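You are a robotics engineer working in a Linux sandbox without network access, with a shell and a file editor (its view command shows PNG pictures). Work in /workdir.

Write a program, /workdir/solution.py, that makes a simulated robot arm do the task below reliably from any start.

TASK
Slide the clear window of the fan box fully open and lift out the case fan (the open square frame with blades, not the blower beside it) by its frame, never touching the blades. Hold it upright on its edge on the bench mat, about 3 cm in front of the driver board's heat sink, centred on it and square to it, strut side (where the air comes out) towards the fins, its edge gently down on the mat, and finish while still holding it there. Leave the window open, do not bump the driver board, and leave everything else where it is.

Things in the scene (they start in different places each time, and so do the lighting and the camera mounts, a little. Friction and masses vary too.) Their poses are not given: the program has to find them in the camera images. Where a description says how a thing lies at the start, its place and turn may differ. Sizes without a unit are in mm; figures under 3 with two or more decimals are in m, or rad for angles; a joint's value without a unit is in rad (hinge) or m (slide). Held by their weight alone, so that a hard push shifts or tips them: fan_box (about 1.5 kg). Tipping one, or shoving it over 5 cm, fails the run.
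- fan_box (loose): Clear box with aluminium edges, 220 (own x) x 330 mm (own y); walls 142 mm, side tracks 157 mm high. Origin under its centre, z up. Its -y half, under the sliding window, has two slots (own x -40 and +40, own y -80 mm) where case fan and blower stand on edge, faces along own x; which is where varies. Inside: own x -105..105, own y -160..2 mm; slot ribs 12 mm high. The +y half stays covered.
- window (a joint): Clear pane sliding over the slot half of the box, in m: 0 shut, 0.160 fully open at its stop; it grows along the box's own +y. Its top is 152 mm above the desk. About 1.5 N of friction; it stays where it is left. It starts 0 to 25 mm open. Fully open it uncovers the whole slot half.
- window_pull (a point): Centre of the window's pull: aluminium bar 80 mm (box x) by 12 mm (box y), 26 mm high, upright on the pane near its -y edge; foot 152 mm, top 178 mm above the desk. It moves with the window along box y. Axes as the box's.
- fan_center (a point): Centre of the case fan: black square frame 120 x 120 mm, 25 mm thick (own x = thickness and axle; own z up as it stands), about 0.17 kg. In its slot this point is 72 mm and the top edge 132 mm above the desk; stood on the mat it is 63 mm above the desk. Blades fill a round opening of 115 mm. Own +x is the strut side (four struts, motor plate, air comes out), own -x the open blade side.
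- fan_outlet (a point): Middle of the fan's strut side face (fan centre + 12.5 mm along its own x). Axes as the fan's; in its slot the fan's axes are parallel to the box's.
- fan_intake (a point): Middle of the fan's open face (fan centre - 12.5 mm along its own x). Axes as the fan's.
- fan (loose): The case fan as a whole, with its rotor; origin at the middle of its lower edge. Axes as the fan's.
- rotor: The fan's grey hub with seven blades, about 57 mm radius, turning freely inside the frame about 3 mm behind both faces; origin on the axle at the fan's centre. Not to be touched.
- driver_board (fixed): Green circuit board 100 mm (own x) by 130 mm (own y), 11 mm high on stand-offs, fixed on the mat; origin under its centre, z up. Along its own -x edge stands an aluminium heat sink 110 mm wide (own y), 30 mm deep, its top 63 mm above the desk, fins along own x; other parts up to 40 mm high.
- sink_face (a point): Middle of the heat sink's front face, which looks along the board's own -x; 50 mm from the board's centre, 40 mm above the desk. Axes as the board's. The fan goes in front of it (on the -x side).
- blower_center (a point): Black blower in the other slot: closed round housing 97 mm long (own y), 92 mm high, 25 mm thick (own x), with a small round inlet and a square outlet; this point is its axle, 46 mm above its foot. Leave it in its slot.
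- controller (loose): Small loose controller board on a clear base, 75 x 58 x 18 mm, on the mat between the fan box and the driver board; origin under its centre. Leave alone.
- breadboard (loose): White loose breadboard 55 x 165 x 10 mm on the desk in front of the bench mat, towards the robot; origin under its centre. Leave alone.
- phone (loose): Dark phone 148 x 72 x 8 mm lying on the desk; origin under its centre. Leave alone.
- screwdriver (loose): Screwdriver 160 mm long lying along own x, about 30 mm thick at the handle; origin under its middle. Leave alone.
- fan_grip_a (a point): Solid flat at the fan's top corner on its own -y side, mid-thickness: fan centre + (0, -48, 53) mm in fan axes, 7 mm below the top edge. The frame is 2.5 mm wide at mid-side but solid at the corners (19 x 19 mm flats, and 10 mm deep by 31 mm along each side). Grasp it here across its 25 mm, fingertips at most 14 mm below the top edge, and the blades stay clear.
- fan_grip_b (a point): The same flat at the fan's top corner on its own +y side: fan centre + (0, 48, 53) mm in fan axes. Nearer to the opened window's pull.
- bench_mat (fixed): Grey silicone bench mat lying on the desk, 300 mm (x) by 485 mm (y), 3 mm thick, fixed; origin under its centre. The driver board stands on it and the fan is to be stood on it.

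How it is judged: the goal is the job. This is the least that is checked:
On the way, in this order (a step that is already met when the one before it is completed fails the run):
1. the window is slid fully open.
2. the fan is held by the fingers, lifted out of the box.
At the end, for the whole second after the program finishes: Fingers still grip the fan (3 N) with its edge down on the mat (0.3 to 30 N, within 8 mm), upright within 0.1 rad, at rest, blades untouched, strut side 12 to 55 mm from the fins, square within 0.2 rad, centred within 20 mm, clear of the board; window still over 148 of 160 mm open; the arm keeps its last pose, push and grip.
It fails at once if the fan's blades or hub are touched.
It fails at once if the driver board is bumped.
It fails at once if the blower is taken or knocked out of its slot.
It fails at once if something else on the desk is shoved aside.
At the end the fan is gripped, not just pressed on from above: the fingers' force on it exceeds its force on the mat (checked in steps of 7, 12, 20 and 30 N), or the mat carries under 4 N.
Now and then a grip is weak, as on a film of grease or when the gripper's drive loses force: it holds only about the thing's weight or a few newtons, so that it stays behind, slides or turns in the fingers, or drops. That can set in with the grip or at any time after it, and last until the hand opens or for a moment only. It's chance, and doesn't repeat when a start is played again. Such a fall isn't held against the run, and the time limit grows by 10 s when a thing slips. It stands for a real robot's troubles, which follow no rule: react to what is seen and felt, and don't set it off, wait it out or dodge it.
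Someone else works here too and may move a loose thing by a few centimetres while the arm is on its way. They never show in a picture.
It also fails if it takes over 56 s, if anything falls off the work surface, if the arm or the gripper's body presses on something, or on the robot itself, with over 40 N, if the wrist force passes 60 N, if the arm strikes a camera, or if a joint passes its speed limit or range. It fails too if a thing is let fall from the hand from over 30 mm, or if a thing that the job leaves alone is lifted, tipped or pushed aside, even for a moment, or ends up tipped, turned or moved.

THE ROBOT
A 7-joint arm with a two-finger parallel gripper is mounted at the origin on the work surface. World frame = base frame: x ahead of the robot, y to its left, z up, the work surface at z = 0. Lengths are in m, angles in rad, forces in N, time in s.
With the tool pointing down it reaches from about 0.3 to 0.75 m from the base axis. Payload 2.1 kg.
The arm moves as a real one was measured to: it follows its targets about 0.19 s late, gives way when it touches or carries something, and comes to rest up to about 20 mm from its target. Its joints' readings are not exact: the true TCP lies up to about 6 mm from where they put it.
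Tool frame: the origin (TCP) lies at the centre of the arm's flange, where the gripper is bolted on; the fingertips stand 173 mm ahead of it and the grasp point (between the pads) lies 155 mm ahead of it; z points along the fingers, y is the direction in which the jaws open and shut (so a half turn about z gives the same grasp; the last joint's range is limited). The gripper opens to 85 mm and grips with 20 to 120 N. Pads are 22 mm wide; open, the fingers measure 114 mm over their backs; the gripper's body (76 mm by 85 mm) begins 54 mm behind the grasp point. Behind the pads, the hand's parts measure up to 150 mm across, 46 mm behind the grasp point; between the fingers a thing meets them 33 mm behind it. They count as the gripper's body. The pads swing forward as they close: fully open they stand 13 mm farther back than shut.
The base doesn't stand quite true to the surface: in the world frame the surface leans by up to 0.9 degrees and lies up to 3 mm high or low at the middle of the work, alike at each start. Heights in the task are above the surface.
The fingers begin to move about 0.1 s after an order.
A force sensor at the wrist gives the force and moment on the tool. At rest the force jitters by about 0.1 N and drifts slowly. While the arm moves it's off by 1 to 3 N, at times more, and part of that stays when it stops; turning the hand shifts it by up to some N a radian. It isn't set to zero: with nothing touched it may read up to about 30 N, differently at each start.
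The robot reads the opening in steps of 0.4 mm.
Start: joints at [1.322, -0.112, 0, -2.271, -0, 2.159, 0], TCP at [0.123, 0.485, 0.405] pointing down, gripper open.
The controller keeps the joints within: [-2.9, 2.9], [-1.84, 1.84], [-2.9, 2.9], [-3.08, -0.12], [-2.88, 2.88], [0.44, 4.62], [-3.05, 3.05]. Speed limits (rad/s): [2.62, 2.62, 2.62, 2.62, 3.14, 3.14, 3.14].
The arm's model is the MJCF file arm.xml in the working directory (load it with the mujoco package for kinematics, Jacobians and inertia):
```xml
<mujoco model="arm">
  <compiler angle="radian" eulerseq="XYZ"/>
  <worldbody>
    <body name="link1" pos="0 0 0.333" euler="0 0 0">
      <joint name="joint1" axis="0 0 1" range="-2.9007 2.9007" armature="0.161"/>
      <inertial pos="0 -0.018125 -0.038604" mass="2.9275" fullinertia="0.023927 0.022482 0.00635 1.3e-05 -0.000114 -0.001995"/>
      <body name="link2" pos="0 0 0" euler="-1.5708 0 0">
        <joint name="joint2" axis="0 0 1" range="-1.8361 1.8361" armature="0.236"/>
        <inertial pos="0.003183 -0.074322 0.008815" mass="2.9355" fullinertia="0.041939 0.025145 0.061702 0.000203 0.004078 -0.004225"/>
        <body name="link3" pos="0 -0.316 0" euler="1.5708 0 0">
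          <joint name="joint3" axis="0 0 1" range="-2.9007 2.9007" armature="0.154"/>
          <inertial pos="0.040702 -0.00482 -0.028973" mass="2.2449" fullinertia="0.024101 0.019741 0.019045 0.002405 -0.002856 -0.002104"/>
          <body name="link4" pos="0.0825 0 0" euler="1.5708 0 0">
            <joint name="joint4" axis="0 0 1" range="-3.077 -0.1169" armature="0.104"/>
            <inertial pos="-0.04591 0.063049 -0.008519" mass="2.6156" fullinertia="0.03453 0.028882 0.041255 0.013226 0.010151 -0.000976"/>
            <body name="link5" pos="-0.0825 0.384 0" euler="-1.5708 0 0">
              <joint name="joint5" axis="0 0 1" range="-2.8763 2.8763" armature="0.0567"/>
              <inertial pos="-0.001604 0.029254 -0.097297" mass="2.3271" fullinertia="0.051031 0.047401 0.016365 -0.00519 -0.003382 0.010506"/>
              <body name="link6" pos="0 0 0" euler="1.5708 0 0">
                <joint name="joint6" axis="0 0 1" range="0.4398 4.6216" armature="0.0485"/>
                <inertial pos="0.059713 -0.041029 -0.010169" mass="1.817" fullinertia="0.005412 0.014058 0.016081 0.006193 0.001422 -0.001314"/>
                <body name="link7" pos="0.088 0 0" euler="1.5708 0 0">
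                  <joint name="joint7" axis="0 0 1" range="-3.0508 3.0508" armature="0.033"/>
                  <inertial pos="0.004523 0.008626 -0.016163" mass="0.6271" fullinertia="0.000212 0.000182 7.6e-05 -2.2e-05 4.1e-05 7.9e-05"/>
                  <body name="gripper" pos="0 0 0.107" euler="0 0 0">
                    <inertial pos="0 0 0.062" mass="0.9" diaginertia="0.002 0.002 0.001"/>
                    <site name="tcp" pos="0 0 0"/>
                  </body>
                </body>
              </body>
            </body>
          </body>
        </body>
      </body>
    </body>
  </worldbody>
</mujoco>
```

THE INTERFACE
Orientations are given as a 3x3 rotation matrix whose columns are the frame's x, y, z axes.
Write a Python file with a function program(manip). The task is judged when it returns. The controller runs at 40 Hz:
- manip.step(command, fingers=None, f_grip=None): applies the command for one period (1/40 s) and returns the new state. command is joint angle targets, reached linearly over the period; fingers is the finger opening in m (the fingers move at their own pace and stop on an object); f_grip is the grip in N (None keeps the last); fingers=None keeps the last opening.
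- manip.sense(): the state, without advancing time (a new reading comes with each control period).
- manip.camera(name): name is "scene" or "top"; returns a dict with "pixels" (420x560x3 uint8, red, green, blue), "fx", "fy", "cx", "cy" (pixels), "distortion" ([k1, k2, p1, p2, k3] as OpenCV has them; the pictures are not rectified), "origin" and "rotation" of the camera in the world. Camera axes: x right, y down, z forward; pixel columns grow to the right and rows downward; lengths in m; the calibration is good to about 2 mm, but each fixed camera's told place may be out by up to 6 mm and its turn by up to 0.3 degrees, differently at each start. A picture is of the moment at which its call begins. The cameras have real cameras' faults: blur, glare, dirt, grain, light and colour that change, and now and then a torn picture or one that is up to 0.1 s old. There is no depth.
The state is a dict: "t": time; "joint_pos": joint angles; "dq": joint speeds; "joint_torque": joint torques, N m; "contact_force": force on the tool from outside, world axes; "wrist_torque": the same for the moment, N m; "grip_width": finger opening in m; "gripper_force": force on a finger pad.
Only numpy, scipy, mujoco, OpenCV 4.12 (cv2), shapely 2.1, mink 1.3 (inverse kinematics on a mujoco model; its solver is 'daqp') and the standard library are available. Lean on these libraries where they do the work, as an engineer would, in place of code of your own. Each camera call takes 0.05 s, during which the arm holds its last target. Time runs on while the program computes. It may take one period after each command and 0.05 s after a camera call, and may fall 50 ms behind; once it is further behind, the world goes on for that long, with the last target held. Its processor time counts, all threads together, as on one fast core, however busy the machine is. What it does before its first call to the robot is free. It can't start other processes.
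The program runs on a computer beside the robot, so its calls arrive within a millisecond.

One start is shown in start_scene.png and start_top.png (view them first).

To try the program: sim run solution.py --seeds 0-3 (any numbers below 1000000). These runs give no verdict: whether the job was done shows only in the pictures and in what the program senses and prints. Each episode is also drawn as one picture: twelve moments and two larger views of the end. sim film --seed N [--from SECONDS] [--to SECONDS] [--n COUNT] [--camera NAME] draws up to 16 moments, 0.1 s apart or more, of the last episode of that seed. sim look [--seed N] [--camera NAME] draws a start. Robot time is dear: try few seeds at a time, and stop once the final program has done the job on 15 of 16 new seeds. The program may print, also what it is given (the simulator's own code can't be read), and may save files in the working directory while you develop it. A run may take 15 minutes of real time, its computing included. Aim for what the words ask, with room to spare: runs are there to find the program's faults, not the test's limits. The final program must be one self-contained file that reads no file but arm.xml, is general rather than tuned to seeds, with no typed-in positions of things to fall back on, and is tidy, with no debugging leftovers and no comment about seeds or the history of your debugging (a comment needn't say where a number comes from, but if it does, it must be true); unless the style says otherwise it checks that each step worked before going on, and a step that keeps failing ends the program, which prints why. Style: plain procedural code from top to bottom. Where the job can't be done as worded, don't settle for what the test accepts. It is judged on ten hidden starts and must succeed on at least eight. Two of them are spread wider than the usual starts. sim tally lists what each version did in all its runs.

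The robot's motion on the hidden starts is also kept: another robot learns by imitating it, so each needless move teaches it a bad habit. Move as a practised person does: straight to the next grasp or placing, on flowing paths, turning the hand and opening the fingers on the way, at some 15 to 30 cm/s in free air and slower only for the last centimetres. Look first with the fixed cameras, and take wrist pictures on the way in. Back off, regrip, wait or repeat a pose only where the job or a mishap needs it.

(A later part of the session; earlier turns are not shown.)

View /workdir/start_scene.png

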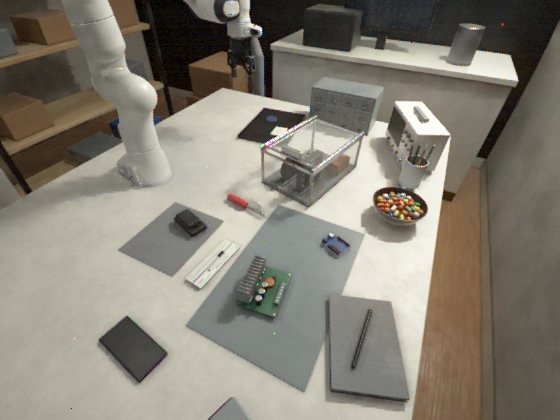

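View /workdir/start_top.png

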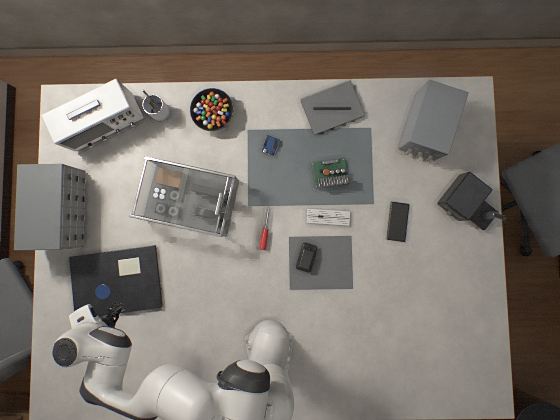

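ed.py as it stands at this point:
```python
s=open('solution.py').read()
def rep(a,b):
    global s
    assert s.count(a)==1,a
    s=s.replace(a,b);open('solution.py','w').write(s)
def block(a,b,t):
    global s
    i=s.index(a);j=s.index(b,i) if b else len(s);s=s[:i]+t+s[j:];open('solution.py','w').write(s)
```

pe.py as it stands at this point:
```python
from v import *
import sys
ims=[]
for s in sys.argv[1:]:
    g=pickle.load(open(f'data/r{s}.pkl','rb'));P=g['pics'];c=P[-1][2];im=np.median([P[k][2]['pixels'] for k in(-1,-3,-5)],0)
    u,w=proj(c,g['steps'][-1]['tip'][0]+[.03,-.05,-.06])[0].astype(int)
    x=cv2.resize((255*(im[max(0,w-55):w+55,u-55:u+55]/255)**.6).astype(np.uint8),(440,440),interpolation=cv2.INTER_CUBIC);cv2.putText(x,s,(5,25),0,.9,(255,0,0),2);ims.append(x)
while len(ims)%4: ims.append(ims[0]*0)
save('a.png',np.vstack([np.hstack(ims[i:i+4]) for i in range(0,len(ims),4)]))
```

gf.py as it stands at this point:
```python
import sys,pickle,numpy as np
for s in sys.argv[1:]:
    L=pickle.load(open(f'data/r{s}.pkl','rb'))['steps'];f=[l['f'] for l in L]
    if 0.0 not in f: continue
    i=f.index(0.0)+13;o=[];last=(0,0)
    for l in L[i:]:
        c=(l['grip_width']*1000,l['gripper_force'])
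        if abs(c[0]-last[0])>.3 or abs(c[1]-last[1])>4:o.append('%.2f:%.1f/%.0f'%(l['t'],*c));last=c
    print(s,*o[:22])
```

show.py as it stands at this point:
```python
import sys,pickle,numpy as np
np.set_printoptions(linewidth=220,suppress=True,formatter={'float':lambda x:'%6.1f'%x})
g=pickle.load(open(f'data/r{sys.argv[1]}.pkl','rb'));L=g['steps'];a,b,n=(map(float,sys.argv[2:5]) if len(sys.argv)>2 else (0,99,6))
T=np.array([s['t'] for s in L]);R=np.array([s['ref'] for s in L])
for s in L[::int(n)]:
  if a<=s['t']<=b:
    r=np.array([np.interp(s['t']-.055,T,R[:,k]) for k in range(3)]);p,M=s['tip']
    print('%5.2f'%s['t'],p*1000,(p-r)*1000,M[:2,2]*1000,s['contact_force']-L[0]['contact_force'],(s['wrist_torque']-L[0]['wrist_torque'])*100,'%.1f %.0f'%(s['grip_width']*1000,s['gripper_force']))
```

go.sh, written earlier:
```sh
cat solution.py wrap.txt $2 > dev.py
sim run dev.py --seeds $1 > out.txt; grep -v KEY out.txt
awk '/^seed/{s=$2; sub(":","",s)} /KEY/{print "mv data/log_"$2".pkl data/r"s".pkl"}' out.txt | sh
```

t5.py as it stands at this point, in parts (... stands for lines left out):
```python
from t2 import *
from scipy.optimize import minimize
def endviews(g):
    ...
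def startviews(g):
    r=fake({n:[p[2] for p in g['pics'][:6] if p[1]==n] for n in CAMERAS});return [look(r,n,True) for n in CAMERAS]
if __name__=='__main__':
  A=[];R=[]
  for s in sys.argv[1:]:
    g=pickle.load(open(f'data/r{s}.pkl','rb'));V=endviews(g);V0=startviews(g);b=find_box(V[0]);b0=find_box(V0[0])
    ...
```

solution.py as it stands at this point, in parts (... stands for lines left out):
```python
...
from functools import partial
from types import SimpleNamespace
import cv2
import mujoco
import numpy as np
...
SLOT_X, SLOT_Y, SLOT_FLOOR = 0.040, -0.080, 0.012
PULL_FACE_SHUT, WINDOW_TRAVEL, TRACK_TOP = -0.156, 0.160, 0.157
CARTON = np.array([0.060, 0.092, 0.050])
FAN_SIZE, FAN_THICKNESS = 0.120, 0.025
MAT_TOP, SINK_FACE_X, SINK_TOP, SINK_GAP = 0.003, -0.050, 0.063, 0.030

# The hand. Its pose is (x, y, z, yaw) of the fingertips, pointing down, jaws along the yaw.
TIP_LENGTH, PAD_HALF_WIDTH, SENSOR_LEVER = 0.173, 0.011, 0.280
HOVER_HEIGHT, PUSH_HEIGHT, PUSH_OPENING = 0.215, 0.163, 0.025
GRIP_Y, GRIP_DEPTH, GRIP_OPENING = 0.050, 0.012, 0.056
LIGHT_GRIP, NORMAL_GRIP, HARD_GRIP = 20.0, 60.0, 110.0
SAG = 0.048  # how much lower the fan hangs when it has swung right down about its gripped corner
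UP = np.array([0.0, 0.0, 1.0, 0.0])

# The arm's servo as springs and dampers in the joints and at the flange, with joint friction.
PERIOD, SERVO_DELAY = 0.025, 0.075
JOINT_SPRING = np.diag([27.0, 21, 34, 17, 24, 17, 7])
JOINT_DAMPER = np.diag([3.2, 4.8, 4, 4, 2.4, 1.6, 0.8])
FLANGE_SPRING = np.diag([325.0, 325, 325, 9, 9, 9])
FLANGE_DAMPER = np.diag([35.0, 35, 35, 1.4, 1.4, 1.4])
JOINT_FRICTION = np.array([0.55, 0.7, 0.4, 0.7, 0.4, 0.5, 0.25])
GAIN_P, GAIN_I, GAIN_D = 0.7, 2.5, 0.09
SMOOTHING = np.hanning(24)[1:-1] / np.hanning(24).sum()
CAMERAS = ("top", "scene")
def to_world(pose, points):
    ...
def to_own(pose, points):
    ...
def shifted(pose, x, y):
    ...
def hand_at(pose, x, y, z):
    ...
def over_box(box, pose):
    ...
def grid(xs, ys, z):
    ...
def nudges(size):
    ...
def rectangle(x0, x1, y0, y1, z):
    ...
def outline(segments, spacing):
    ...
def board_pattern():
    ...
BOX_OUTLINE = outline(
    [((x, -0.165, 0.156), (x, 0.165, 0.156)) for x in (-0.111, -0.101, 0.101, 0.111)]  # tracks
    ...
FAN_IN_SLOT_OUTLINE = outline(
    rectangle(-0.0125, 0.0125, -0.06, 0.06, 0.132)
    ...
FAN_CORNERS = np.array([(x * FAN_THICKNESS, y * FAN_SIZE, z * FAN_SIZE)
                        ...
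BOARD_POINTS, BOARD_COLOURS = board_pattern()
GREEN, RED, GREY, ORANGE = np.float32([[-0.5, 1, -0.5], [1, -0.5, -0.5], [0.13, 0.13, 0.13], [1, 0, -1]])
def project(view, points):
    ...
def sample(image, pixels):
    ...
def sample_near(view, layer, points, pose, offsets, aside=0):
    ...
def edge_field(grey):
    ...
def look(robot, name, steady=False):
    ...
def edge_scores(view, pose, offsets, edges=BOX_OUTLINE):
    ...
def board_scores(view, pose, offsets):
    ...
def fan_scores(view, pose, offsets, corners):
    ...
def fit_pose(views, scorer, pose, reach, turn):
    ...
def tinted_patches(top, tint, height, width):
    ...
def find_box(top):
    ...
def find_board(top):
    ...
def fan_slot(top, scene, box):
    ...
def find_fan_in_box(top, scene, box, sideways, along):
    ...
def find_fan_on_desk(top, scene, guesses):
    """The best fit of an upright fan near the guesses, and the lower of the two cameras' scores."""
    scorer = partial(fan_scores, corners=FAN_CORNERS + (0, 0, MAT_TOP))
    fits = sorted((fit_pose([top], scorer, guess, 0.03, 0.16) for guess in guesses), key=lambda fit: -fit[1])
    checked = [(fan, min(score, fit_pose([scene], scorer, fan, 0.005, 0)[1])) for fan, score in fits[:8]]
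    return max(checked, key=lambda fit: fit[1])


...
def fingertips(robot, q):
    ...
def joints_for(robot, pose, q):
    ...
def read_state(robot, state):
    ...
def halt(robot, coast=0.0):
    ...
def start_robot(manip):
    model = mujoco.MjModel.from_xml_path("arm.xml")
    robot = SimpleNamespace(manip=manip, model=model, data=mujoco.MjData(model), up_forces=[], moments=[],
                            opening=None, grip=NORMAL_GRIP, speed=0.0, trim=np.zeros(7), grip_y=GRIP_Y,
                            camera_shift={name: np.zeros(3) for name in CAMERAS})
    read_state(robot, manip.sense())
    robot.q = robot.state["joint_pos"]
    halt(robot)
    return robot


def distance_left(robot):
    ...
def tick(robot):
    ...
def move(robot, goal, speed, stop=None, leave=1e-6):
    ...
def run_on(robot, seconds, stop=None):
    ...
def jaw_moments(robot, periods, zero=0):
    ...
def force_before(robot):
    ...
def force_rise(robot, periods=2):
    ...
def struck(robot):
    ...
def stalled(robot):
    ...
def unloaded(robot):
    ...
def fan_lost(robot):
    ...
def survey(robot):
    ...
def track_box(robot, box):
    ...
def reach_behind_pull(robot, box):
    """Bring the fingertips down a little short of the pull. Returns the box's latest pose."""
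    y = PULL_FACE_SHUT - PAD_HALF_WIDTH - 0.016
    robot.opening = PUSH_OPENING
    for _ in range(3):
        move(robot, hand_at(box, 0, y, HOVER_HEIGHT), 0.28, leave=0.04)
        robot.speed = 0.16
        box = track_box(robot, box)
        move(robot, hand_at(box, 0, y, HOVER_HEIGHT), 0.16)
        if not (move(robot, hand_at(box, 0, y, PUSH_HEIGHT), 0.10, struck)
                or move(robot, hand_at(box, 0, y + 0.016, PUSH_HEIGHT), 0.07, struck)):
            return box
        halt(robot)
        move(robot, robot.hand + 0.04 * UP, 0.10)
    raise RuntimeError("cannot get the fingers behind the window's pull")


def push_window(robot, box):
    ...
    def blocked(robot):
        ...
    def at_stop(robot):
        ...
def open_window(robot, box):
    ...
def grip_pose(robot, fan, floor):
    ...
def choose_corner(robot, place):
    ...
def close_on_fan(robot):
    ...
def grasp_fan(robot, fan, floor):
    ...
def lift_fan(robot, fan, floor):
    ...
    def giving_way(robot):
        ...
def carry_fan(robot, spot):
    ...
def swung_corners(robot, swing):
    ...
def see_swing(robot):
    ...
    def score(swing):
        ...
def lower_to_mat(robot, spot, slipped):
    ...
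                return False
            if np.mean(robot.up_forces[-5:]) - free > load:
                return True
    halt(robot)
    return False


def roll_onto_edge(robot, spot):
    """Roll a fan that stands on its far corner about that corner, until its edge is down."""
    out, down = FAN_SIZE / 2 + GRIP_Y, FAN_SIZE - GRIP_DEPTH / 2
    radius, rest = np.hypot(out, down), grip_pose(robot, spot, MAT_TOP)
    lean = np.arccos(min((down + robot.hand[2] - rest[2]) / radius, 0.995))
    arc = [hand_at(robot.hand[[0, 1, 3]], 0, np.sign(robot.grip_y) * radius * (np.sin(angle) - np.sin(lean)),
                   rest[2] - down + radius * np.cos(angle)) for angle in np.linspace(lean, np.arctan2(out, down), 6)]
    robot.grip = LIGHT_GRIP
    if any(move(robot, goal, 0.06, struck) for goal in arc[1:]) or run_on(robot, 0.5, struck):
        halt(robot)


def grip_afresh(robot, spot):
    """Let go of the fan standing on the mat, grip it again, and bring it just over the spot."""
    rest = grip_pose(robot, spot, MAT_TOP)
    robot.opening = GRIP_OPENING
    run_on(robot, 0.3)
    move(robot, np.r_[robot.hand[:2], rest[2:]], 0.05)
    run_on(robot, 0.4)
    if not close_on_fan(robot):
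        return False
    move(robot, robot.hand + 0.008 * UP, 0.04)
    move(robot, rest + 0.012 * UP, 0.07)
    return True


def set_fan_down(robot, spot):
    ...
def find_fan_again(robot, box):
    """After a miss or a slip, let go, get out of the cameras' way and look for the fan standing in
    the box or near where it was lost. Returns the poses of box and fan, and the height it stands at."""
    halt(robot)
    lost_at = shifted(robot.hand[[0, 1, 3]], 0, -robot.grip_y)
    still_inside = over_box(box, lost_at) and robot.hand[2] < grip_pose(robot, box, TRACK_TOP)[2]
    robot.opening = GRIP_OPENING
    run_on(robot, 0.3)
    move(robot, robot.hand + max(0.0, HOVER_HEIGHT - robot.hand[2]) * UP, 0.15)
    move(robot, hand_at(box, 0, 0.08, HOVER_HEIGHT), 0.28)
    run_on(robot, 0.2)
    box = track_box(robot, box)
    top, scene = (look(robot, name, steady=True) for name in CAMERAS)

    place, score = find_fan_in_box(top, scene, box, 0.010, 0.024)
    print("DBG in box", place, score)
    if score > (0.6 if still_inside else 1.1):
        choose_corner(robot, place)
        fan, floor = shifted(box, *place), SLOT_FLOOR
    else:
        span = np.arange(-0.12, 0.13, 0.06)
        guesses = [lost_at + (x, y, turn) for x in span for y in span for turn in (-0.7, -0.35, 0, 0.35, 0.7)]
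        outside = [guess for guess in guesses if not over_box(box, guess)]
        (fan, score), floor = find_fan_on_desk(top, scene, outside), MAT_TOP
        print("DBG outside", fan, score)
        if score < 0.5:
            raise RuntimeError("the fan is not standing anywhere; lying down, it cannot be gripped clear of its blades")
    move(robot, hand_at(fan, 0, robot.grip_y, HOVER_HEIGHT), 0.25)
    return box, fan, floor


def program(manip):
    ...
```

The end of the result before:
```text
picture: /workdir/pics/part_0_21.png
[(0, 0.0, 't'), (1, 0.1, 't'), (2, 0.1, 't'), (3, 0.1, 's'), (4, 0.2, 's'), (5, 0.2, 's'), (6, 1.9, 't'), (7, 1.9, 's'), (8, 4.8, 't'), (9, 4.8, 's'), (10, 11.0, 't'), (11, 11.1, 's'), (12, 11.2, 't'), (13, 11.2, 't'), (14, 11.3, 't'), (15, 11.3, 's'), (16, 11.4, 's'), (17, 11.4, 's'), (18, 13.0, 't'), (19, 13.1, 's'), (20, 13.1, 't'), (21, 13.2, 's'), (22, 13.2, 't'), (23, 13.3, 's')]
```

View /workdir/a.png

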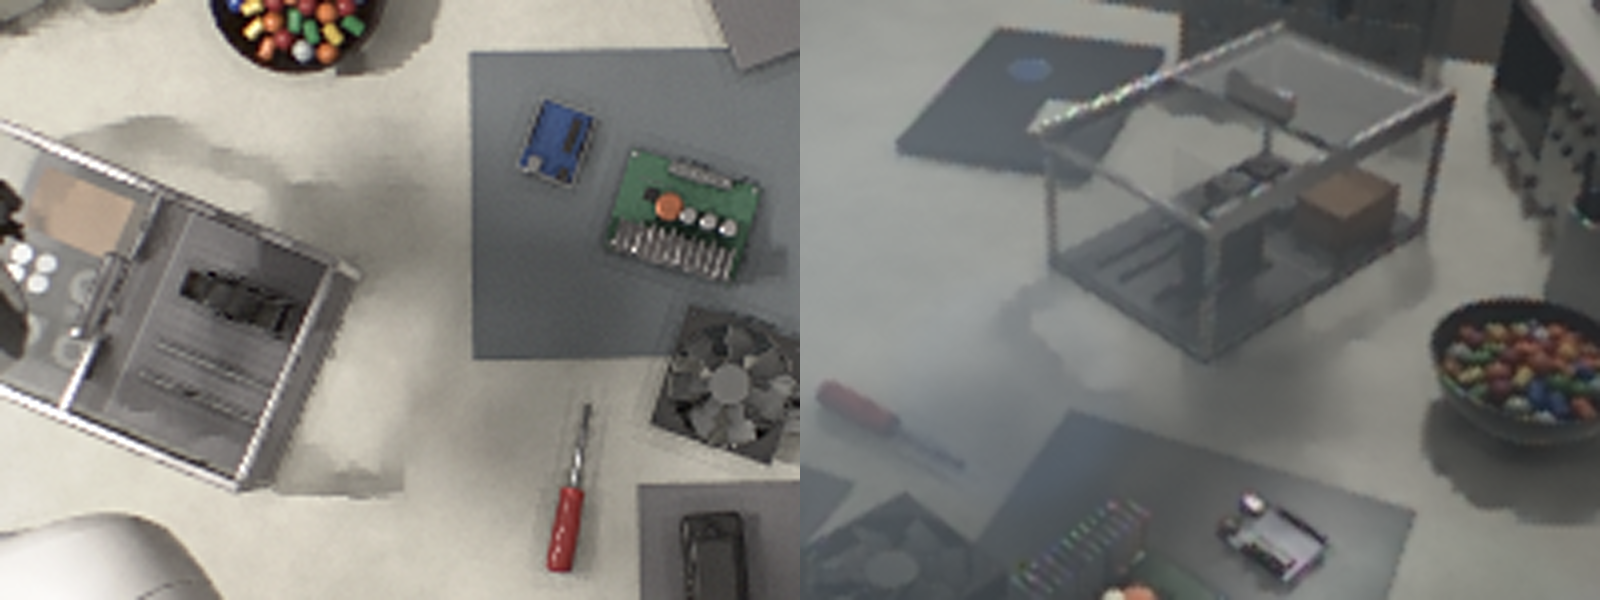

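```bash
cd /workdir; python - <<'E'
from ed import *
rep('''    halt(robot)
    lost_at =''','''    halt(robot, coast=0.1 if fan_lost(robot) else 0.0)
    lost_at =''')
E
cat > turn.sh <<'E'
cat > turn.txt <<F
_sfd = set_fan_down
def set_fan_down(robot, spot):
    lower_to_mat(robot, spot, False); robot.grip = 20; rest = robot.hand.copy(); a0 = np.arctan2(.11, .114); R = np.hypot(.11, .114)
    for a in np.linspace(a0, a0 - $2, 8):
        move(robot, hand_at(rest[[0, 1, 3]], 0, np.sign(robot.grip_y)*((R-.003)*np.sin(a) - .11), rest[2] - .114 + (R-.003)*np.cos(a)), .05)
    run_on(robot, .6); robot.grip = 60; run_on(robot, .2)
    move(robot, robot.hand + .03*UP, .1); move(robot, grip_pose(robot, spot, .126), .15); move(robot, grip_pose(robot, spot, MAT_TOP + SAG + 0.005), 0.16)
    return _sfd(robot, spot)
F
sh go.sh $1 turn.txt | grep -v -e survey -e track_box
E
sh turn.sh 22 0.72; sh turn.sh 23 0.25; python pe.py 22 23; python t5.py 22 23 | head -2;  python pe.py 22 23
```

View /workdir/a.png

```text
seed 22: ran (21.14 s, 0.19 s of it while the program computed)
  peaks (forces smoothed over 0.04 s; joint_speed as a share of its limit): {'wrist_N': 4.61, 'joint_speed': 0.26}
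  printed:
     5.47 open_window [0.5388 0.3154 0.1834] miss -2.6
     8.14 lift_fan True moment 0.060 w 23.2
    12.17 lower_to_mat True h 0.4 F 3.7 grip 60
    16.87 see_swing 0.0 
    18.54 lower_to_mat True h 0.4 F 3.2 grip 60
    Done: the window is open and the fan is held on the mat in front of the heat sink.
seed 22 drawn, picture: /workdir/pics/film_52_22.png
1 run
seed 23: ran (19.07 s, 0.12 s of it while the program computed)
  peaks (forces smoothed over 0.04 s; joint_speed as a share of its limit): {'wrist_N': 4.76, 'joint_speed': 0.23}
  printed:
     5.58 open_window [ 0.5777  0.2773 -0.2866] miss 3.4
     8.22 lift_fan True moment 0.089 w 23.2
    11.82 lower_to_mat True h 1.6 F 4.0 grip 60
    14.85 see_swing 0.0 
    16.48 lower_to_mat True h 1.6 F 3.7 grip 60
    Done: the window is open and the fan is held on the mat in front of the heat sink.
seed 23 drawn, picture: /workdir/pics/film_53_23.png
1 run
22 [-0.45 46.23 28.26  1.43 -0.05  0.83 -0.62  0.25  9.47 -0.16  0.11]
23 [ 5.64 48.82 31.58 -1.73  0.03  0.82  0.25  0.25 12.68 -0.08  0.12]
```

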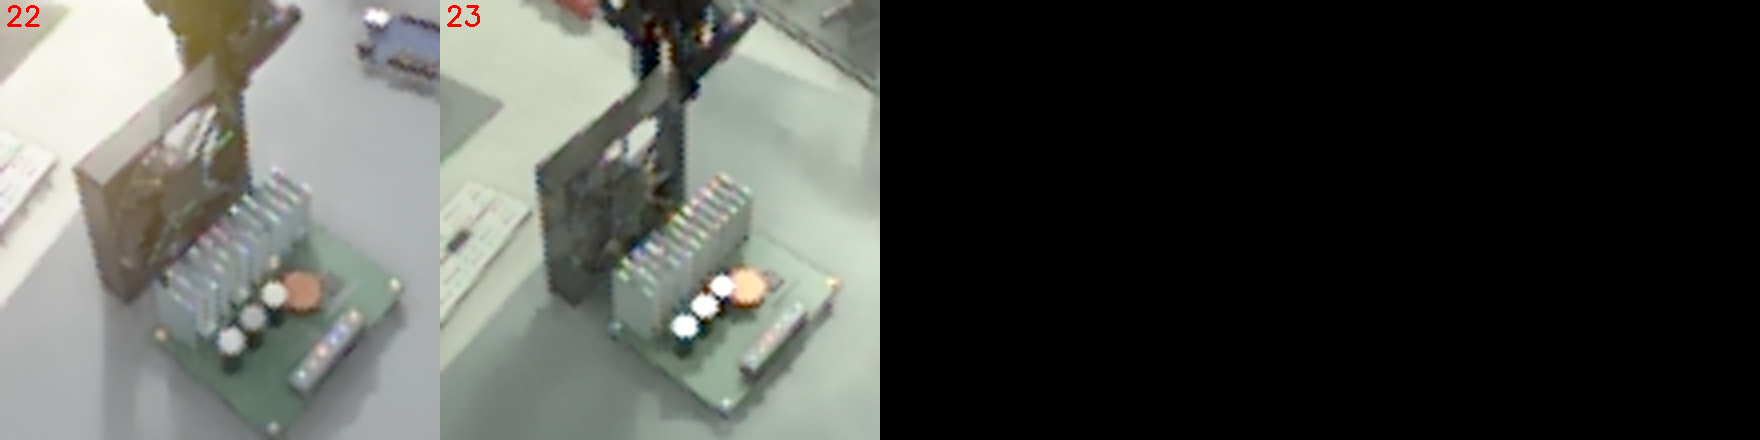

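```bash
cd /workdir; sed -i 's/robot.grip = 20; rest/robot.opening = 0.02501; run_on(robot, .3); rest/; s/robot.grip = 60; run_on(robot, .2)/robot.opening = 0.0; run_on(robot, .3)/; s/R-.003/R-.001/g' turn.sh; sh turn.sh 22 0.72; python gf.py 22
```

```text
seed 22: stopped at 66.00 s: out of time (66.0 s, 1.65 s of it while the program computed)
  peaks (forces smoothed over 0.04 s; joint_speed as a share of its limit): {'wrist_N': 4.61, 'joint_speed': 0.26}
  printed:
     5.38 open_window [0.5388 0.3154 0.1834] miss -2.6
     8.06 lift_fan True moment 0.061 w 23.2
    12.08 lower_to_mat True h 0.4 F 3.6 grip 60
    17.13 see_swing 0.0 
    17.23 lower_to_mat False h 84.7 F 1.0 grip 110
    No firm hold on the fan; looking for it again.
    DBG in box [-0.05  -0.085] 0.68531257
    DBG outside [ 0.5637 -0.2364 -0.1873] 0.70894957
    26.21 lift_fan True moment 0.056 w 21.5
    28.83 lower_to_mat True h 5.7 F 3.0 grip 110
    33.88 see_swing 0.0 
    33.98 lower_to_mat False h 84.8 F 1.0 grip 110
    No firm hold on the fan; looking for it again.
    DBG in box [-0.05  -0.085] 0.6887961
    DBG outside [ 0.5646 -0.2306 -0.215 ] 0.7536972
    43.01 lift_fan True moment 0.058 w 23.2
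    45.38 lower_to_mat True h 0.3 F 2.8 grip 60
    50.43 see_swing 0.0 
    50.53 lower_to_mat False h 84.7 F 0.5 grip 110
    No firm hold on the fan; looking for it again.
    DBG in box [-0.05  -0.086] 0.6891155
    DBG outside [ 0.564  -0.2358 -0.2045] 0.750546
    59.48 lift_fan True moment 0.056 w 23.2
    61.88 lower_to_mat True h 0.3 F 3.0 grip 60
seed 22 drawn, picture: /workdir/pics/film_54_22.png
1 run
22 6.97:23.2/60
```

```bash
cd /workdir; cat > turn.sh <<'E'
cat > turn.txt <<F
_T = [0.0, 0]
def joints_for(robot, pose, q):
    c, s = np.cos(pose[3]), np.sin(pose[3]); Rt = cv2.Rodrigues(-_T[0]*np.array([c, s, 0]))[0]
    wanted = Rt @ np.array([[-s, c, 0], [c, s, 0], [0, 0, -1]]); p = pose[:3] + [0, 0, .006] - Rt @ [0, 0, .006]
    for _ in range(3):
        tip, rotation, jacobian, _ = fingertips(robot, q)
        posture = -0.05 * q * (np.arange(7) == 2)
        error = np.r_[p - tip, cv2.Rodrigues(wanted @ rotation.T)[0].ravel()] - jacobian @ posture
        q = q + posture + jacobian.T @ np.linalg.solve(jacobian @ jacobian.T + 1e-4 * np.eye(6), error)
    return q
def _tilt(robot, a, b):
    for t in np.linspace(0, 1, 70): _T[0] = a + (b-a)*t*t*(3-2*t); tick(robot)
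    run_on(robot, .3)
_sfd = set_fan_down
def set_fan_down(robot, spot):
    if not _T[1]:
        _T[1] = 1
        lower_to_mat(robot, spot, False); robot.opening = .05; run_on(robot, .4); _tilt(robot, 0, $2); close_on_fan(robot)
        move(robot, grip_pose(robot, spot, .126), .15); _tilt(robot, $2, 0); move(robot, grip_pose(robot, spot, MAT_TOP + SAG + 0.005), 0.16)
    return _sfd(robot, spot)
F
sh go.sh $1 turn.txt | grep -v -e survey -e track_box
E
sh turn.sh 22 0.7; sh turn.sh 23 0.12;  python t5.py 22 23 | head -2;  python pe.py 22 23
```

```text
seed 22: ran (42.13 s, 0.68 s of it while the program computed)
  peaks (forces smoothed over 0.04 s; joint_speed as a share of its limit): {'wrist_N': 10.86, 'joint_speed': 0.26}
  printed:
     5.47 open_window [0.5388 0.3154 0.1834] miss -2.6
     8.14 lift_fan True moment 0.060 w 23.2
    12.17 lower_to_mat True h 0.4 F 3.7 grip 60
    18.29 see_swing 0.6000000000000001 
    20.54 lower_to_mat True h 41.3 F 2.9 grip 60
    The fan has slipped in the fingers; standing it up to grip it afresh.
    No firm hold on the fan; looking for it again.
    DBG in box [-0.05  -0.086] 0.67880803
    DBG outside [ 0.5964 -0.1591 -0.1117] 0.8007678
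    32.98 lift_fan True moment 0.058 w 22.9
    33.92 see_swing 0.0 
    35.23 lower_to_mat True h 7.7 F 3.1 grip 60
    The fan has slipped in the fingers; standing it up to grip it afresh.
    39.52 lower_to_mat True h -2.7 F 3.1 grip 110
    Done: the window is open and the fan is held on the mat in front of the heat sink.
seed 22 drawn, picture: /workdir/pics/film_55_22.png
1 run
seed 23: ran (26.95 s, 0.1 s of it while the program computed)
  peaks (forces smoothed over 0.04 s; joint_speed as a share of its limit): {'wrist_N': 4.95, 'joint_speed': 0.23}
  printed:
     5.58 open_window [ 0.5779  0.2773 -0.2841] miss 3.4
     8.22 lift_fan True moment 0.088 w 23.2
    11.82 lower_to_mat True h 1.5 F 4.0 grip 60
    17.95 see_swing 0.2 
    20.80 lower_to_mat True h 13.8 F 2.9 grip 60
    The fan has slipped in the fingers; standing it up to grip it afresh.
    24.35 lower_to_mat True h -1.3 F 2.9 grip 110
    Done: the window is open and the fan is held on the mat in front of the heat sink.
seed 23 drawn, picture: /workdir/pics/film_56_23.png
1 run
22 [ 7.81 38.62 33.95 10.08 -0.01  0.83 -1.25  0.87  8.87 -0.05  0.18]
23 [ 1.84 48.53 33.23 -1.48 -0.06  0.83  0.25  0.25 12.69 -0.14  0.17]
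```

```bash
cd /workdir; python show.py 22 20.3 26 6; echo; python show.py 22 30.8 39.6 6; python gf.py 23; sim film --seed 22 --from 20 --to 26 --n 12 --camera scene; ls -t pics | head -1
```

View /workdir/a.png

```text
20.42 [ 562.2 -259.3  152.3] [   0.2    0.2   -0.0] [  -0.7    0.6] [  -0.9    0.3    1.5] [   6.8   26.3    1.2] 23.6 61
20.57 [ 562.1 -259.4  152.3] [   0.1    0.1    0.0] [  -0.6    0.7] [  -0.7    0.3    1.5] [   7.4   24.7    0.8] 23.6 61
20.72 [ 562.2 -259.3  152.3] [   0.1   -0.0    0.1] [  -0.5    0.9] [  -0.9    0.2    1.6] [   3.9   30.5    1.8] 23.6 61
20.87 [ 563.0 -257.6  152.3] [   0.4   -0.8    0.7] [   0.1    1.6] [  -0.8   -0.8    0.7] [ -23.9   14.0    2.5] 23.6 61
21.02 [ 565.7 -252.4  151.9] [   1.7   -1.9    2.0] [   4.5    0.3] [  -0.4   -1.2    2.7] [ -44.0   13.6    1.6] 23.6 61
21.17 [ 567.7 -244.9  151.6] [   2.1   -2.2    4.0] [   6.8   -1.3] [  -0.3   -1.1    4.9] [ -57.4   18.6    1.6] 23.6 61
21.32 [ 569.8 -238.6  151.1] [   2.5   -3.6    6.3] [   8.9   -4.5] [  -0.9   -1.9    8.1] [ -92.0   34.7    0.1] 23.6 62
21.47 [ 572.3 -232.5  151.0] [   1.8    4.0    0.1] [  12.2   -6.7] [  -0.9   -0.2    6.8] [ -85.2   37.8    1.6] 23.6 61
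21.62 [ 569.5 -234.2  150.5] [  -1.0    2.3   -0.4] [   4.5   -4.7] [  -0.3   -0.3    0.3] [  -5.5    4.6    2.4] 44.4 0
21.77 [ 568.9 -235.3  150.2] [  -1.6    1.2   -0.7] [   3.8   -4.6] [   0.1    0.2    0.1] [  -0.9    1.0    1.3] 56.0 0
21.92 [ 568.7 -235.2  149.5] [  -1.8    1.2   -0.6] [   2.6   -4.1] [   0.3    0.0    0.5] [  -1.5   -0.0    1.5] 56.0 0
22.07 [ 567.3 -234.7  144.7] [  -3.0    1.6   -1.5] [  -4.6   -1.1] [  -0.3    0.2    0.4] [  -3.5    0.4    1.3] 56.0 0
22.22 [ 567.6 -234.8  137.8] [  -2.5    1.3   -1.5] [  -7.3    0.1] [  -0.3   -0.2   -0.2] [  -3.1   -0.6    2.0] 56.0 0
22.37 [ 568.4 -235.0  131.1] [  -1.5    0.8   -0.7] [  -8.0    0.5] [  -0.3   -0.1    0.2] [  -1.7    1.8    1.8] 56.0 0
22.52 [ 570.1 -235.7  124.4] [   0.5   -0.1    0.1] [  -5.1   -0.6] [   0.0   -0.1    0.4] [  -3.1   -0.5    1.7] 56.0 0
22.67 [ 570.6 -235.9  117.0] [   1.3   -0.6   -0.2] [  -4.5   -0.7] [   0.5   -0.1   -0.3] [  -2.1   -0.6    1.3] 56.0 0
22.82 [ 570.2 -235.8  111.7] [   1.1   -0.6   -0.7] [  -4.7   -0.6] [  -0.3   -0.1   -0.3] [  -2.7    1.4    1.5] 56.0 0
22.97 [ 570.5 -236.0  111.3] [   1.4   -0.8    0.3] [  -3.1   -0.7] [  -0.3   -0.1   -0.2] [  -1.9    1.0    2.3] 56.0 0
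23.12 [ 570.5 -236.1  111.3] [   1.4   -0.9    0.3] [  -3.0   -0.3] [  -0.2    0.0    0.0] [  -2.6   -0.7    1.6] 35.2 0
23.27 [ 570.5 -236.1  111.3] [   1.4   -0.9    0.3] [  -2.8    0.2] [  -0.1   -0.0    0.1] [  -2.5   -1.0    1.9] 12.7 0
23.42 [ 570.4 -236.0  111.2] [   1.3   -0.9    0.2] [  -2.8    0.7] [  -0.3    0.0    0.1] [  -2.8    0.1    2.4] 0.0 0
23.57 [ 570.0 -235.9  110.9] [   0.9   -0.7   -0.1] [  -3.5    1.2] [  -0.3   -0.1    0.1] [  -1.9    0.4    2.1] 0.0 0
23.72 [ 569.8 -235.8  110.6] [   0.7   -0.7   -0.4] [  -3.9    1.7] [  -0.2   -0.1    0.0] [  -2.8   -0.6    2.3] 0.0 0
23.87 [ 569.6 -236.0  110.5] [  -0.1   -0.2   -0.0] [  -4.1    1.7] [  -0.1    0.0   -0.0] [  -2.1    0.5    2.4] 13.4 0
24.02 [ 569.5 -236.1  110.5] [  -0.2   -0.4   -0.0] [  -4.0    1.8] [  -0.2   -0.1    0.2] [  -1.8    0.8    2.4] 35.9 0
24.17 [ 569.6 -236.1  110.7] [  -0.1   -0.4   -0.9] [  -3.8    1.9] [  -0.2   -0.1   -0.3] [  -2.2    0.9    2.7] 55.6 0
24.32 [ 571.2 -236.8  117.1] [   1.5   -1.0   -2.5] [   4.2   -1.3] [   0.5    0.1   -1.4] [  -4.3   -3.1    1.8] 56.0 0
24.47 [ 569.1 -235.9  136.8] [  -0.5   -0.0   -1.3] [   2.6   -0.4] [  -1.1    0.2   -0.2] [  -1.6    5.3    1.4] 56.0 0
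24.62 [ 569.5 -236.0  161.6] [  -0.1   -0.0    1.1] [   6.0   -1.4] [  -0.9   -0.1   -0.0] [  -3.3   -0.5    1.3] 56.0 0
24.77 [ 569.2 -235.8  182.2] [  -0.3    0.1   -0.7] [   3.8   -0.6] [  -0.7    0.4   -0.6] [  -2.9   -0.7    3.0] 56.0 0
24.92 [ 569.0 -232.8  202.6] [  -0.2   -1.3   -0.2] [   1.1    0.5] [   0.7   -1.1    0.8] [ -14.1    0.2    1.7] 56.0 0
25.07 [ 568.2 -210.9  213.6] [   0.6   -1.3    0.4] [   3.4    0.2] [  -0.3   -0.9    1.7] [ -18.9   -5.7    1.9] 56.0 0
25.22 [ 564.7 -168.1  213.9] [  -0.1    3.4   -1.1] [   1.1    4.4] [  -0.5    0.6   -0.1] [   2.8   -2.4    4.1] 56.0 0
25.37 [ 561.2 -127.5  214.7] [  -0.6    2.2   -0.3] [  -0.5    5.4] [  -0.2    0.1    0.5] [   0.8   -2.1    4.8] 56.0 0
25.52 [ 558.8  -87.9  215.2] [  -0.1    0.2    0.2] [   2.4    4.8] [   0.2   -0.3    0.3] [  -1.9   -8.9    4.8] 56.0 0
25.67 [ 555.4  -44.7  214.8] [  -0.5    1.7   -0.2] [  -0.2    4.7] [  -1.0   -0.0   -1.2] [   3.3   -7.9    5.5] 56.0 0
25.82 [ 552.3   -3.4  214.8] [  -0.6    1.2   -0.2] [  -0.4    4.3] [   0.2    0.1   -0.1] [   2.5  -10.1    6.6] 56.0 0
25.97 [ 549.0   38.2  215.0] [  -0.9    1.1   -0.0] [  -1.5    4.1] [  -0.5   -0.9   -0.2] [   3.9  -12.0    6.3] 56.0 0

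30.90 [ 601.9 -110.6  153.0] [  -0.1   -1.1   -0.3] [   1.4    5.1] [  -0.4   -0.4    0.1] [  -2.8   -6.2    4.8] 56.0 0
31.05 [ 602.0 -109.6  138.9] [  -0.0   -0.2    0.3] [   1.9    5.2] [   0.6   -0.2   -0.2] [   1.5   -6.3    4.9] 56.0 0
31.20 [ 601.8 -109.2  127.0] [  -0.2    0.2    0.5] [   0.8    5.0] [  -0.2   -0.3   -0.2] [   1.4   -5.1    3.8] 56.0 0
31.35 [ 602.0 -109.6  115.8] [   0.0   -0.2   -0.6] [   1.4    4.0] [   0.3    0.2   -0.2] [   1.1   -5.9    4.9] 56.0 0
31.50 [ 602.3 -109.3  111.2] [   0.3    0.1   -0.5] [   0.8    3.6] [  -0.0   -0.2   -0.1] [   2.1   -6.5    4.4] 56.0 0
31.65 [ 602.4 -109.4  111.1] [   0.4    0.0    0.1] [   1.1    2.9] [  -0.1   -0.2    0.1] [   0.7   -8.6    4.6] 39.1 0
31.80 [ 602.8 -109.4  111.6] [   0.8    0.1    0.6] [   2.1    2.4] [  -0.5    0.1   -0.3] [   9.9    0.5    5.0] 23.2 61
31.95 [ 602.8 -109.3  111.4] [   0.7    0.2    0.4] [   1.7    2.1] [  -0.1   -0.1    1.0] [   7.1   -8.9    4.4] 23.2 62
32.10 [ 602.8 -109.3  111.5] [   0.8    0.1   -0.9] [   1.7    1.4] [   0.2   -0.1   -0.9] [   2.1  -12.0    6.1] 23.2 61
32.25 [ 601.5 -109.1  113.8] [  -0.5    0.4   -4.1] [  -2.5    2.0] [  -0.3   -0.6   -2.3] [   8.2   -5.0    4.5] 23.2 61
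32.40 [ 602.2 -109.3  123.6] [   0.1    0.2   -3.0] [  -1.5    1.4] [   0.1   -0.5   -1.8] [   6.0   -9.6    5.4] 23.2 61
32.55 [ 601.9 -109.3  136.2] [  -0.1    0.1   -2.7] [  -1.6    1.3] [   0.3   -0.0   -2.1] [   7.6   -6.1    4.7] 23.2 61
32.70 [ 601.7 -109.3  159.9] [  -0.3    0.1   -2.2] [  -2.0    1.2] [   0.3   -0.9   -3.4] [   7.9   -6.7    5.0] 23.2 61
32.85 [ 601.9 -109.8  194.8] [  -0.1   -0.3    1.1] [   0.2   -0.2] [  -0.4   -0.5   -1.0] [  -2.4   -5.5    5.3] 23.6 50
33.00 [ 601.3 -109.7  227.1] [  -0.7   -0.3    0.5] [  -0.9   -0.4] [  -0.4   -0.4   -1.6] [   5.0   -7.0    4.9] 22.9 66
33.15 [ 601.4 -110.3  258.6] [  -0.4    0.0   -0.2] [  -2.1   -0.1] [   0.1    0.6   -1.5] [  13.8  -11.1    4.5] 22.9 66
33.30 [ 598.7 -119.7  283.7] [   0.3    0.5    1.9] [  -0.2   -0.5] [   0.9    1.1    0.1] [  22.6  -13.5    3.7] 22.9 66
33.45 [ 589.5 -146.1  288.6] [  -0.9   -2.2    1.7] [  -3.5   -1.5] [  -0.8    0.3   -0.1] [   2.9    8.1    2.9] 22.9 66
33.60 [ 581.6 -168.2  271.9] [  -1.7   -3.5    0.3] [  -1.7   -3.2] [   0.0   -1.2   -0.4] [ -14.5    2.0    0.9] 22.9 66
33.75 [ 578.9 -172.9  242.1] [  -1.2    1.2   -1.4] [  -3.7   -2.5] [  -0.3   -0.1   -1.1] [   5.3    2.7    1.6] 22.9 66
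33.90 [ 578.5 -176.2  216.0] [  -0.7    1.0   -0.8] [  -2.1   -1.9] [   0.2   -0.4   -1.5] [   0.7    0.9    2.4] 22.9 66
34.10 [ 578.5 -177.3  187.9] [  -0.5    0.2    2.6] [   1.0   -2.0] [   0.3    0.6   -1.0] [   1.6   -0.2    1.1] 22.9 66
34.25 [ 578.5 -176.9  166.2] [  -0.5    0.6    0.1] [   0.7   -1.5] [  -0.0   -0.1   -2.4] [   2.5    0.2    1.8] 22.9 66
34.40 [ 578.7 -177.3  152.8] [  -0.3    0.2   -0.3] [  -0.8   -1.0] [  -0.3   -0.3   -1.9] [   1.6    0.9    1.4] 22.9 66
34.55 [ 579.0 -177.4  143.3] [  -0.1    0.1    0.8] [   0.6   -1.5] [   0.2    0.5   -1.1] [   2.7    0.3    1.7] 22.9 66
34.70 [ 578.9 -177.3  131.8] [  -0.2    0.1   -0.3] [   0.1   -1.4] [  -0.1   -0.3   -1.8] [   3.0   -0.8    1.2] 22.9 66
34.85 [ 579.0 -177.4  122.0] [   0.0    0.1   -0.9] [  -0.7   -1.2] [  -0.0   -0.2   -1.6] [   2.6   -0.4    2.2] 22.9 66
35.00 [ 579.8 -177.5  118.6] [   0.8   -0.1    1.2] [   1.3   -1.8] [  -0.7   -0.1    1.3] [ -25.7   28.8   -3.2] 22.9 66
35.15 [ 579.8 -177.6  118.7] [   0.0   -0.1    0.0] [   1.4   -1.8] [  -0.5    0.3    1.7] [ -12.7   27.0   -2.5] 22.9 66
35.30 [ 579.8 -177.6  118.7] [   0.0   -0.1    0.0] [   1.4   -1.8] [  -0.6    0.3    1.7] [ -13.2   27.3   -3.4] 22.9 66
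35.45 [ 579.8 -177.5  118.7] [  -0.0   -0.4    0.4] [   1.4   -1.7] [  -0.7   -0.3    1.1] [ -27.4   29.2   -2.8] 22.9 66
35.60 [ 580.2 -176.3  118.4] [  -0.2   -1.4    2.2] [   1.2   -1.7] [  -0.7   -0.6    1.6] [ -40.7   20.3    0.8] 22.9 66
35.75 [ 581.4 -173.3  116.6] [   0.3   -2.0    3.5] [   1.7   -1.5] [  -1.0   -0.4    4.1] [ -67.2   51.4   -4.1] 22.9 66
35.90 [ 582.1 -172.4  116.2] [   0.6   -2.9    5.0] [   2.7   -2.4] [  -0.8   -0.9    4.0] [ -79.5   40.9   -1.5] 22.9 66
36.05 [ 582.2 -172.3  116.2] [   0.6   -3.1    5.2] [   2.7   -2.4] [  -0.7   -1.0    4.0] [ -82.3   42.2   -1.9] 22.9 66
36.20 [ 581.2 -170.8  113.4] [  -0.4   -1.5    2.4] [  -1.9   -0.7] [  -0.2   -0.1    0.4] [  -1.0   -0.3    2.4] 40.1 0
36.35 [ 580.1 -169.2  109.5] [  -1.5    0.1   -1.5] [  -8.2    1.2] [  -0.2   -0.0   -0.1] [   0.2   -0.9    3.3] 56.0 0
36.50 [ 580.2 -169.2  109.5] [  -1.2    0.1   -1.5] [  -7.8    1.1] [  -0.0   -0.2    0.2] [  -1.7   -2.0    2.4] 56.0 0
36.65 [ 580.7 -169.3  109.1] [  -0.2    0.1   -1.9] [  -4.5    0.1] [  -0.1   -0.5   -0.0] [  -2.7   -2.6    2.7] 56.0 0
36.80 [ 580.3 -169.2  108.6] [  -0.2    0.3   -2.4] [  -5.0    0.3] [  -0.1   -0.2    0.4] [  -1.3   -1.4    2.5] 56.0 0
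36.95 [ 580.3 -169.2  108.6] [  -0.1    0.3   -2.4] [  -4.9    0.2] [   0.0   -0.2    0.1] [  -1.1   -1.4    2.8] 35.2 0
37.10 [ 581.0 -169.4  109.4] [   0.5    0.2   -1.6] [  -2.5   -0.4] [   0.3   -0.2   -0.8] [   0.7   -7.5    3.2] 23.2 62
37.25 [ 580.8 -169.4  109.2] [   0.3    0.2   -1.9] [  -3.0   -0.3] [  -0.1    0.1   -0.9] [   1.7   -1.7    2.1] 23.2 62
37.40 [ 580.9 -169.4  109.5] [   0.3    0.2   -2.9] [  -2.6   -0.4] [  -0.2   -0.1   -1.6] [   4.8   -1.1    1.8] 23.2 62
37.55 [ 582.1 -170.0  113.2] [   1.6    0.8   -2.9] [   3.2   -2.1] [  -0.0    0.4   -1.2] [   5.9   -3.8    2.7] 23.2 62
37.70 [ 580.5 -173.5  118.0] [   0.8    0.8   -1.5] [   3.5   -2.3] [  -0.3   -0.1   -0.8] [   4.6    3.7    0.8] 23.2 62
37.85 [ 579.3 -177.0  117.8] [   0.2    0.1   -0.8] [   2.8   -2.4] [   0.3   -0.2   -1.2] [  -1.1   -0.6    1.3] 23.2 62
38.00 [ 579.3 -177.1  116.0] [   0.3    0.4    0.3] [   2.3   -2.3] [  -0.1   -0.0   -1.1] [   5.5   -0.4    1.4] 23.2 62
38.15 [ 579.1 -177.1  113.7] [   0.1    0.4    0.7] [   1.3   -2.0] [  -0.5   -0.4   -0.9] [   1.2    3.1    1.0] 23.2 62
38.30 [ 579.4 -177.1  110.9] [   0.3    0.3    0.6] [   1.5   -2.0] [  -0.1    0.2   -1.3] [   4.6    0.2    2.4] 23.2 62
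38.45 [ 579.8 -177.2  109.0] [   0.7    0.2    1.4] [   2.4   -2.3] [  -0.7   -0.0    1.2] [  10.5   23.4   -1.2] 23.2 62
38.60 [ 579.8 -177.2  109.1] [   0.5   -0.2    0.1] [   2.5   -2.3] [  -0.5   -0.1    0.6] [   3.7   12.5    0.7] 23.2 62
38.75 [ 579.8 -177.2  109.1] [   0.5   -0.2    0.1] [   2.5   -2.3] [  -0.1   -0.2   -0.7] [  -4.3   -1.2    2.2] 24.6 14
38.90 [ 579.8 -177.2  109.1] [   0.5   -0.1    0.4] [   2.5   -2.3] [  -0.1   -0.1   -0.8] [  -2.8   -1.4    2.4] 24.6 12
39.05 [ 579.7 -177.2  108.7] [   0.4   -0.1    1.5] [   1.9   -2.1] [   0.4   -0.1    1.1] [  -3.2   -9.2    2.1] 24.6 12
39.20 [ 579.8 -177.3  107.8] [   0.7   -0.0    3.0] [   2.2   -2.2] [   0.4   -0.2    1.3] [  -1.5   -2.5    0.1] 24.6 12
39.35 [ 580.9 -177.5  108.1] [   0.4   -0.0    1.1] [   5.9   -2.6] [  -0.3    0.2    7.3] [   8.5   26.4   -2.2] 22.2 113
39.50 [ 581.0 -177.5  108.3] [   0.1   -0.0    0.1] [   6.3   -2.6] [  -0.6   -0.1    2.5] [  -6.3   25.3    1.8] 22.2 112
23 7.05:23.2/60 11.95:25.7/1 11.97:29.2/0 12.00:32.7/0 12.03:36.3/0 12.05:40.1/0 12.07:44.0/0 12.10:47.5/0 12.12:49.6/0 12.15:50.0/0 14.40:47.5/0 14.43:44.0/0 14.45:40.5/0 14.47:36.6/0 14.50:33.1/0 14.53:29.2/0 14.55:25.3/1 14.57:22.9/62 21.82:25.3/0 21.85:28.9/0 21.88:32.7/0 21.90:36.3/0
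picture: /workdir/pics/part_1_22.png
part_1_22.png
```

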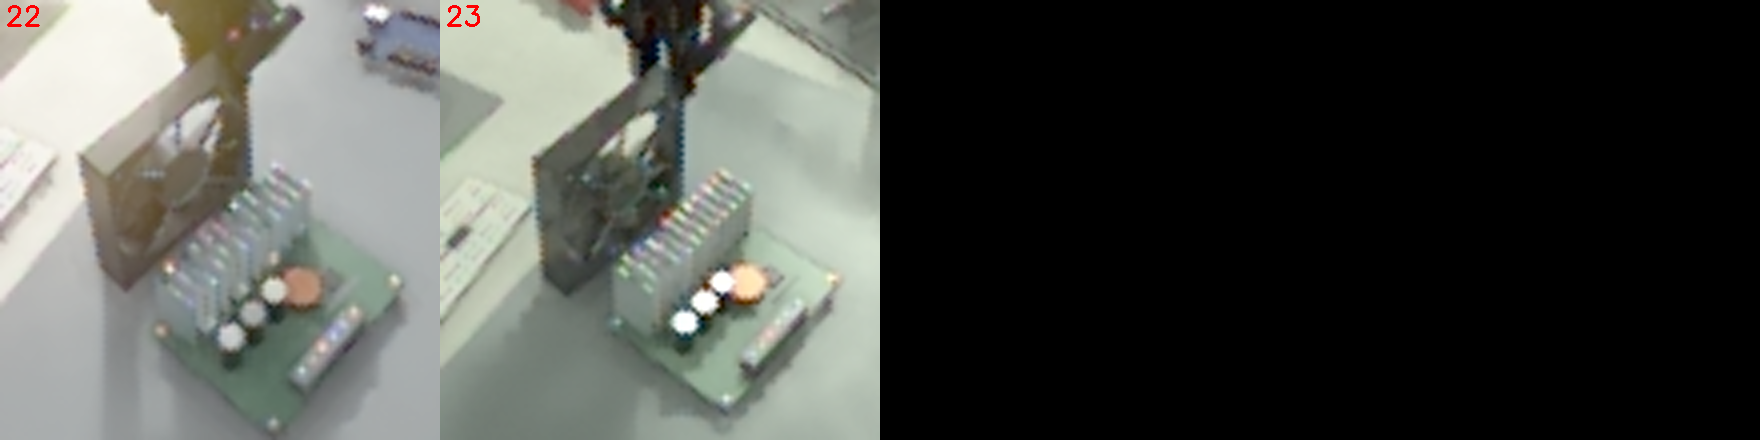

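```bash
cd /workdir; python - <<'E'
from ed import *
block('def roll_onto_edge','def grip_afresh','''def roll_onto_edge(robot, spot):
    """Ease the fingers and roll a fan that stands on its far corner about that corner, until its
    edge is down. Whenever the arc presses too hard, start it anew from where the hand is."""
    out, down = FAN_SIZE / 2 + GRIP_Y, FAN_SIZE - GRIP_DEPTH / 2
    radius, rest = np.hypot(out, down), grip_pose(robot, spot, MAT_TOP)
    robot.opening = EASED_OPENING
    for _ in range(4):
        lean = np.arccos(min((down + robot.hand[2] - rest[2]) / radius, 0.995))
        arc = [hand_at(robot.hand[[0, 1, 3]], 0, np.sign(robot.grip_y) * radius * (np.sin(angle) - np.sin(lean)),
                       rest[2] - down + radius * np.cos(angle)) for angle in np.linspace(lean, np.arctan2(out, down), 6)]
        if not (any(move(robot, goal, 0.06, struck) for goal in arc[1:]) or run_on(robot, 0.5, struck)):
            return
        halt(robot)
        if robot.hand[2] - rest[2] < 0.012:
            return
        run_on(robot, 0.4)


''')
rep('LIGHT_GRIP, NORMAL_GRIP, HARD_GRIP = 20.0, 60.0, 110.0','NORMAL_GRIP, HARD_GRIP = 60.0, 110.0')
rep('GRIP_Y, GRIP_DEPTH, GRIP_OPENING = 0.050, 0.012, 0.056','GRIP_Y, GRIP_DEPTH, GRIP_OPENING, EASED_OPENING = 0.050, 0.012, 0.056, 0.0244')
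rep('''    checked = [(fan, min(score, fit_pose([scene], scorer, fan, 0.005, 0)[1])) for fan, score in fits[:8]]
    return max(checked, key=lambda fit: fit[1])''','''    return max((fit_pose([top, scene], scorer, fan, 0.005, 0) for fan, _ in fits[:8]), key=lambda fit: fit[1])''')
rep("near the guesses, and the lower of the two cameras' scores.","near the guesses, in both cameras, and its score.")
rep('if score < 0.5:','if score < 0.55:')
E
cat > t10.py <<'E'
from t5 import *
rng=np.random.default_rng(0)
for s in range(0,24):
    g=pickle.load(open(f'data/r{s}.pkl','rb'));P=g['pics'];b=find_box(startviews(g)[0]);V0=startviews(g);gap=fit_pose(V0[1:],edge_scores,b,.025,0)[0]-b;o=[]
    for k in(6,8):
        V=[look(fake({'top':[P[k][2]],'scene':[P[k+1][2]]}),n) for n in CAMERAS];V[1]['origin']-=gap;E=[];S=[]
        for i in range(12):
            a=rng.uniform(0,7);p=b+[.05*np.cos(a),.05*np.sin(a),rng.uniform(-.2,.2)]
            for _ in range(4):p,sc=fit_pose(V,edge_scores,p,.05,.12)
            E.append(np.linalg.norm((p-b)*[1,1,.1])*1000);S.append(sc)
        o+=[round(max(E),1),round(float(min(S)),2)]
    print(s,*o)
E
OMP_NUM_THREADS=1 python t10.py; sh turn.sh 22 0.7; python t5.py 22 | head -1
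cat > late.txt <<'E'
_tb = track_box; _n = [0]
def track_box(robot, box):
    r = _tb(robot, box); _n[0] += 1
    return shifted(r, 0.015, 0.038) if _n[0] == 1 else r
E
sh go.sh 1 late.txt
```

```text
0 0.8 0.52 1.3 0.44
1 1.0 0.42 1.7 0.38
2 1.1 0.47 1.6 0.42
3 1.1 0.49 1.8 0.45
4 0.8 0.47 1.3 0.45
5 1.0 0.46 2.1 0.41
6 0.9 0.48 1.4 0.4
7 1.2 0.46 1.3 0.43
8 1.6 0.43 1.0 0.38
9 1.5 0.41 1.9 0.36
10 1.0 0.47 1.3 0.42
11 1.0 0.44 2.7 0.34
12 0.8 0.44 2.2 0.37
13 1.0 0.48 1.3 0.4
14 2.2 0.46 2.5 0.45
15 0.8 0.5 3.0 0.44
16 1.5 0.47 1.2 0.4
17 1.4 0.47 1.9 0.42
18 1.0 0.47 1.5 0.37
19 0.6 0.55 0.6 0.46
20 1.4 0.46 1.5 0.41
21 1.2 0.46 0.6 0.38
22 0.5 0.44 1.9 0.45
23 0.9 0.54 2.0 0.44
seed 22: ran (27.91 s, 0.13 s of it while the program computed)
  peaks (forces smoothed over 0.04 s; joint_speed as a share of its limit): {'wrist_N': 12.85, 'joint_speed': 0.26}
  printed:
     5.41 open_window [0.5388 0.3154 0.1834] miss -2.6
     8.08 lift_fan True moment 0.060 w 23.2
    12.11 lower_to_mat True h 0.4 F 3.6 grip 60
    18.23 see_swing 0.6000000000000001 
    20.48 lower_to_mat True h 41.2 F 2.9 grip 60
    The fan has slipped in the fingers; standing it up to grip it afresh.
    25.31 lower_to_mat True h -3.0 F 2.6 grip 60
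    Done: the window is open and the fan is held on the mat in front of the heat sink.
seed 22 drawn, picture: /workdir/pics/film_57_22.png
1 run
22 [ 2.97 45.41 32.99  2.3  -0.06  0.82 -0.62  0.25  9.47 -0.21  0.05]
seed 1: ran (16.42 s, 0.09 s of it while the program computed)
  peaks (forces smoothed over 0.04 s; joint_speed as a share of its limit): {'wrist_N': 17.45, 'joint_speed': 0.25}
  printed:
     0.00 survey (array([ 0.6032,  0.3684, -0.1866]), array([-0.04, -0.08]), array([ 0.6969, -0.1864, -0.3666])) 
     2.27 track_box [ 0.6035  0.3684 -0.1891] [ 0.0003  0.     -0.0025]
     3.99 track_box [ 0.6035  0.3676 -0.1866] [-0.0219 -0.0353  0.0025]
     7.14 track_box [ 0.6041  0.3682 -0.1916] [ 0.0006  0.0006 -0.005 ]
     7.14 open_window [ 0.6035  0.3647 -0.1916] miss -3.6
     9.82 lift_fan True moment 0.083 w 23.2
    12.14 see_swing 0.0 
    13.82 lower_to_mat True h 0.7 F 3.4 grip 60
    Done: the window is open and the fan is held on the mat in front of the heat sink.
seed 1 drawn, picture: /workdir/pics/film_58_1.png
1 run
```

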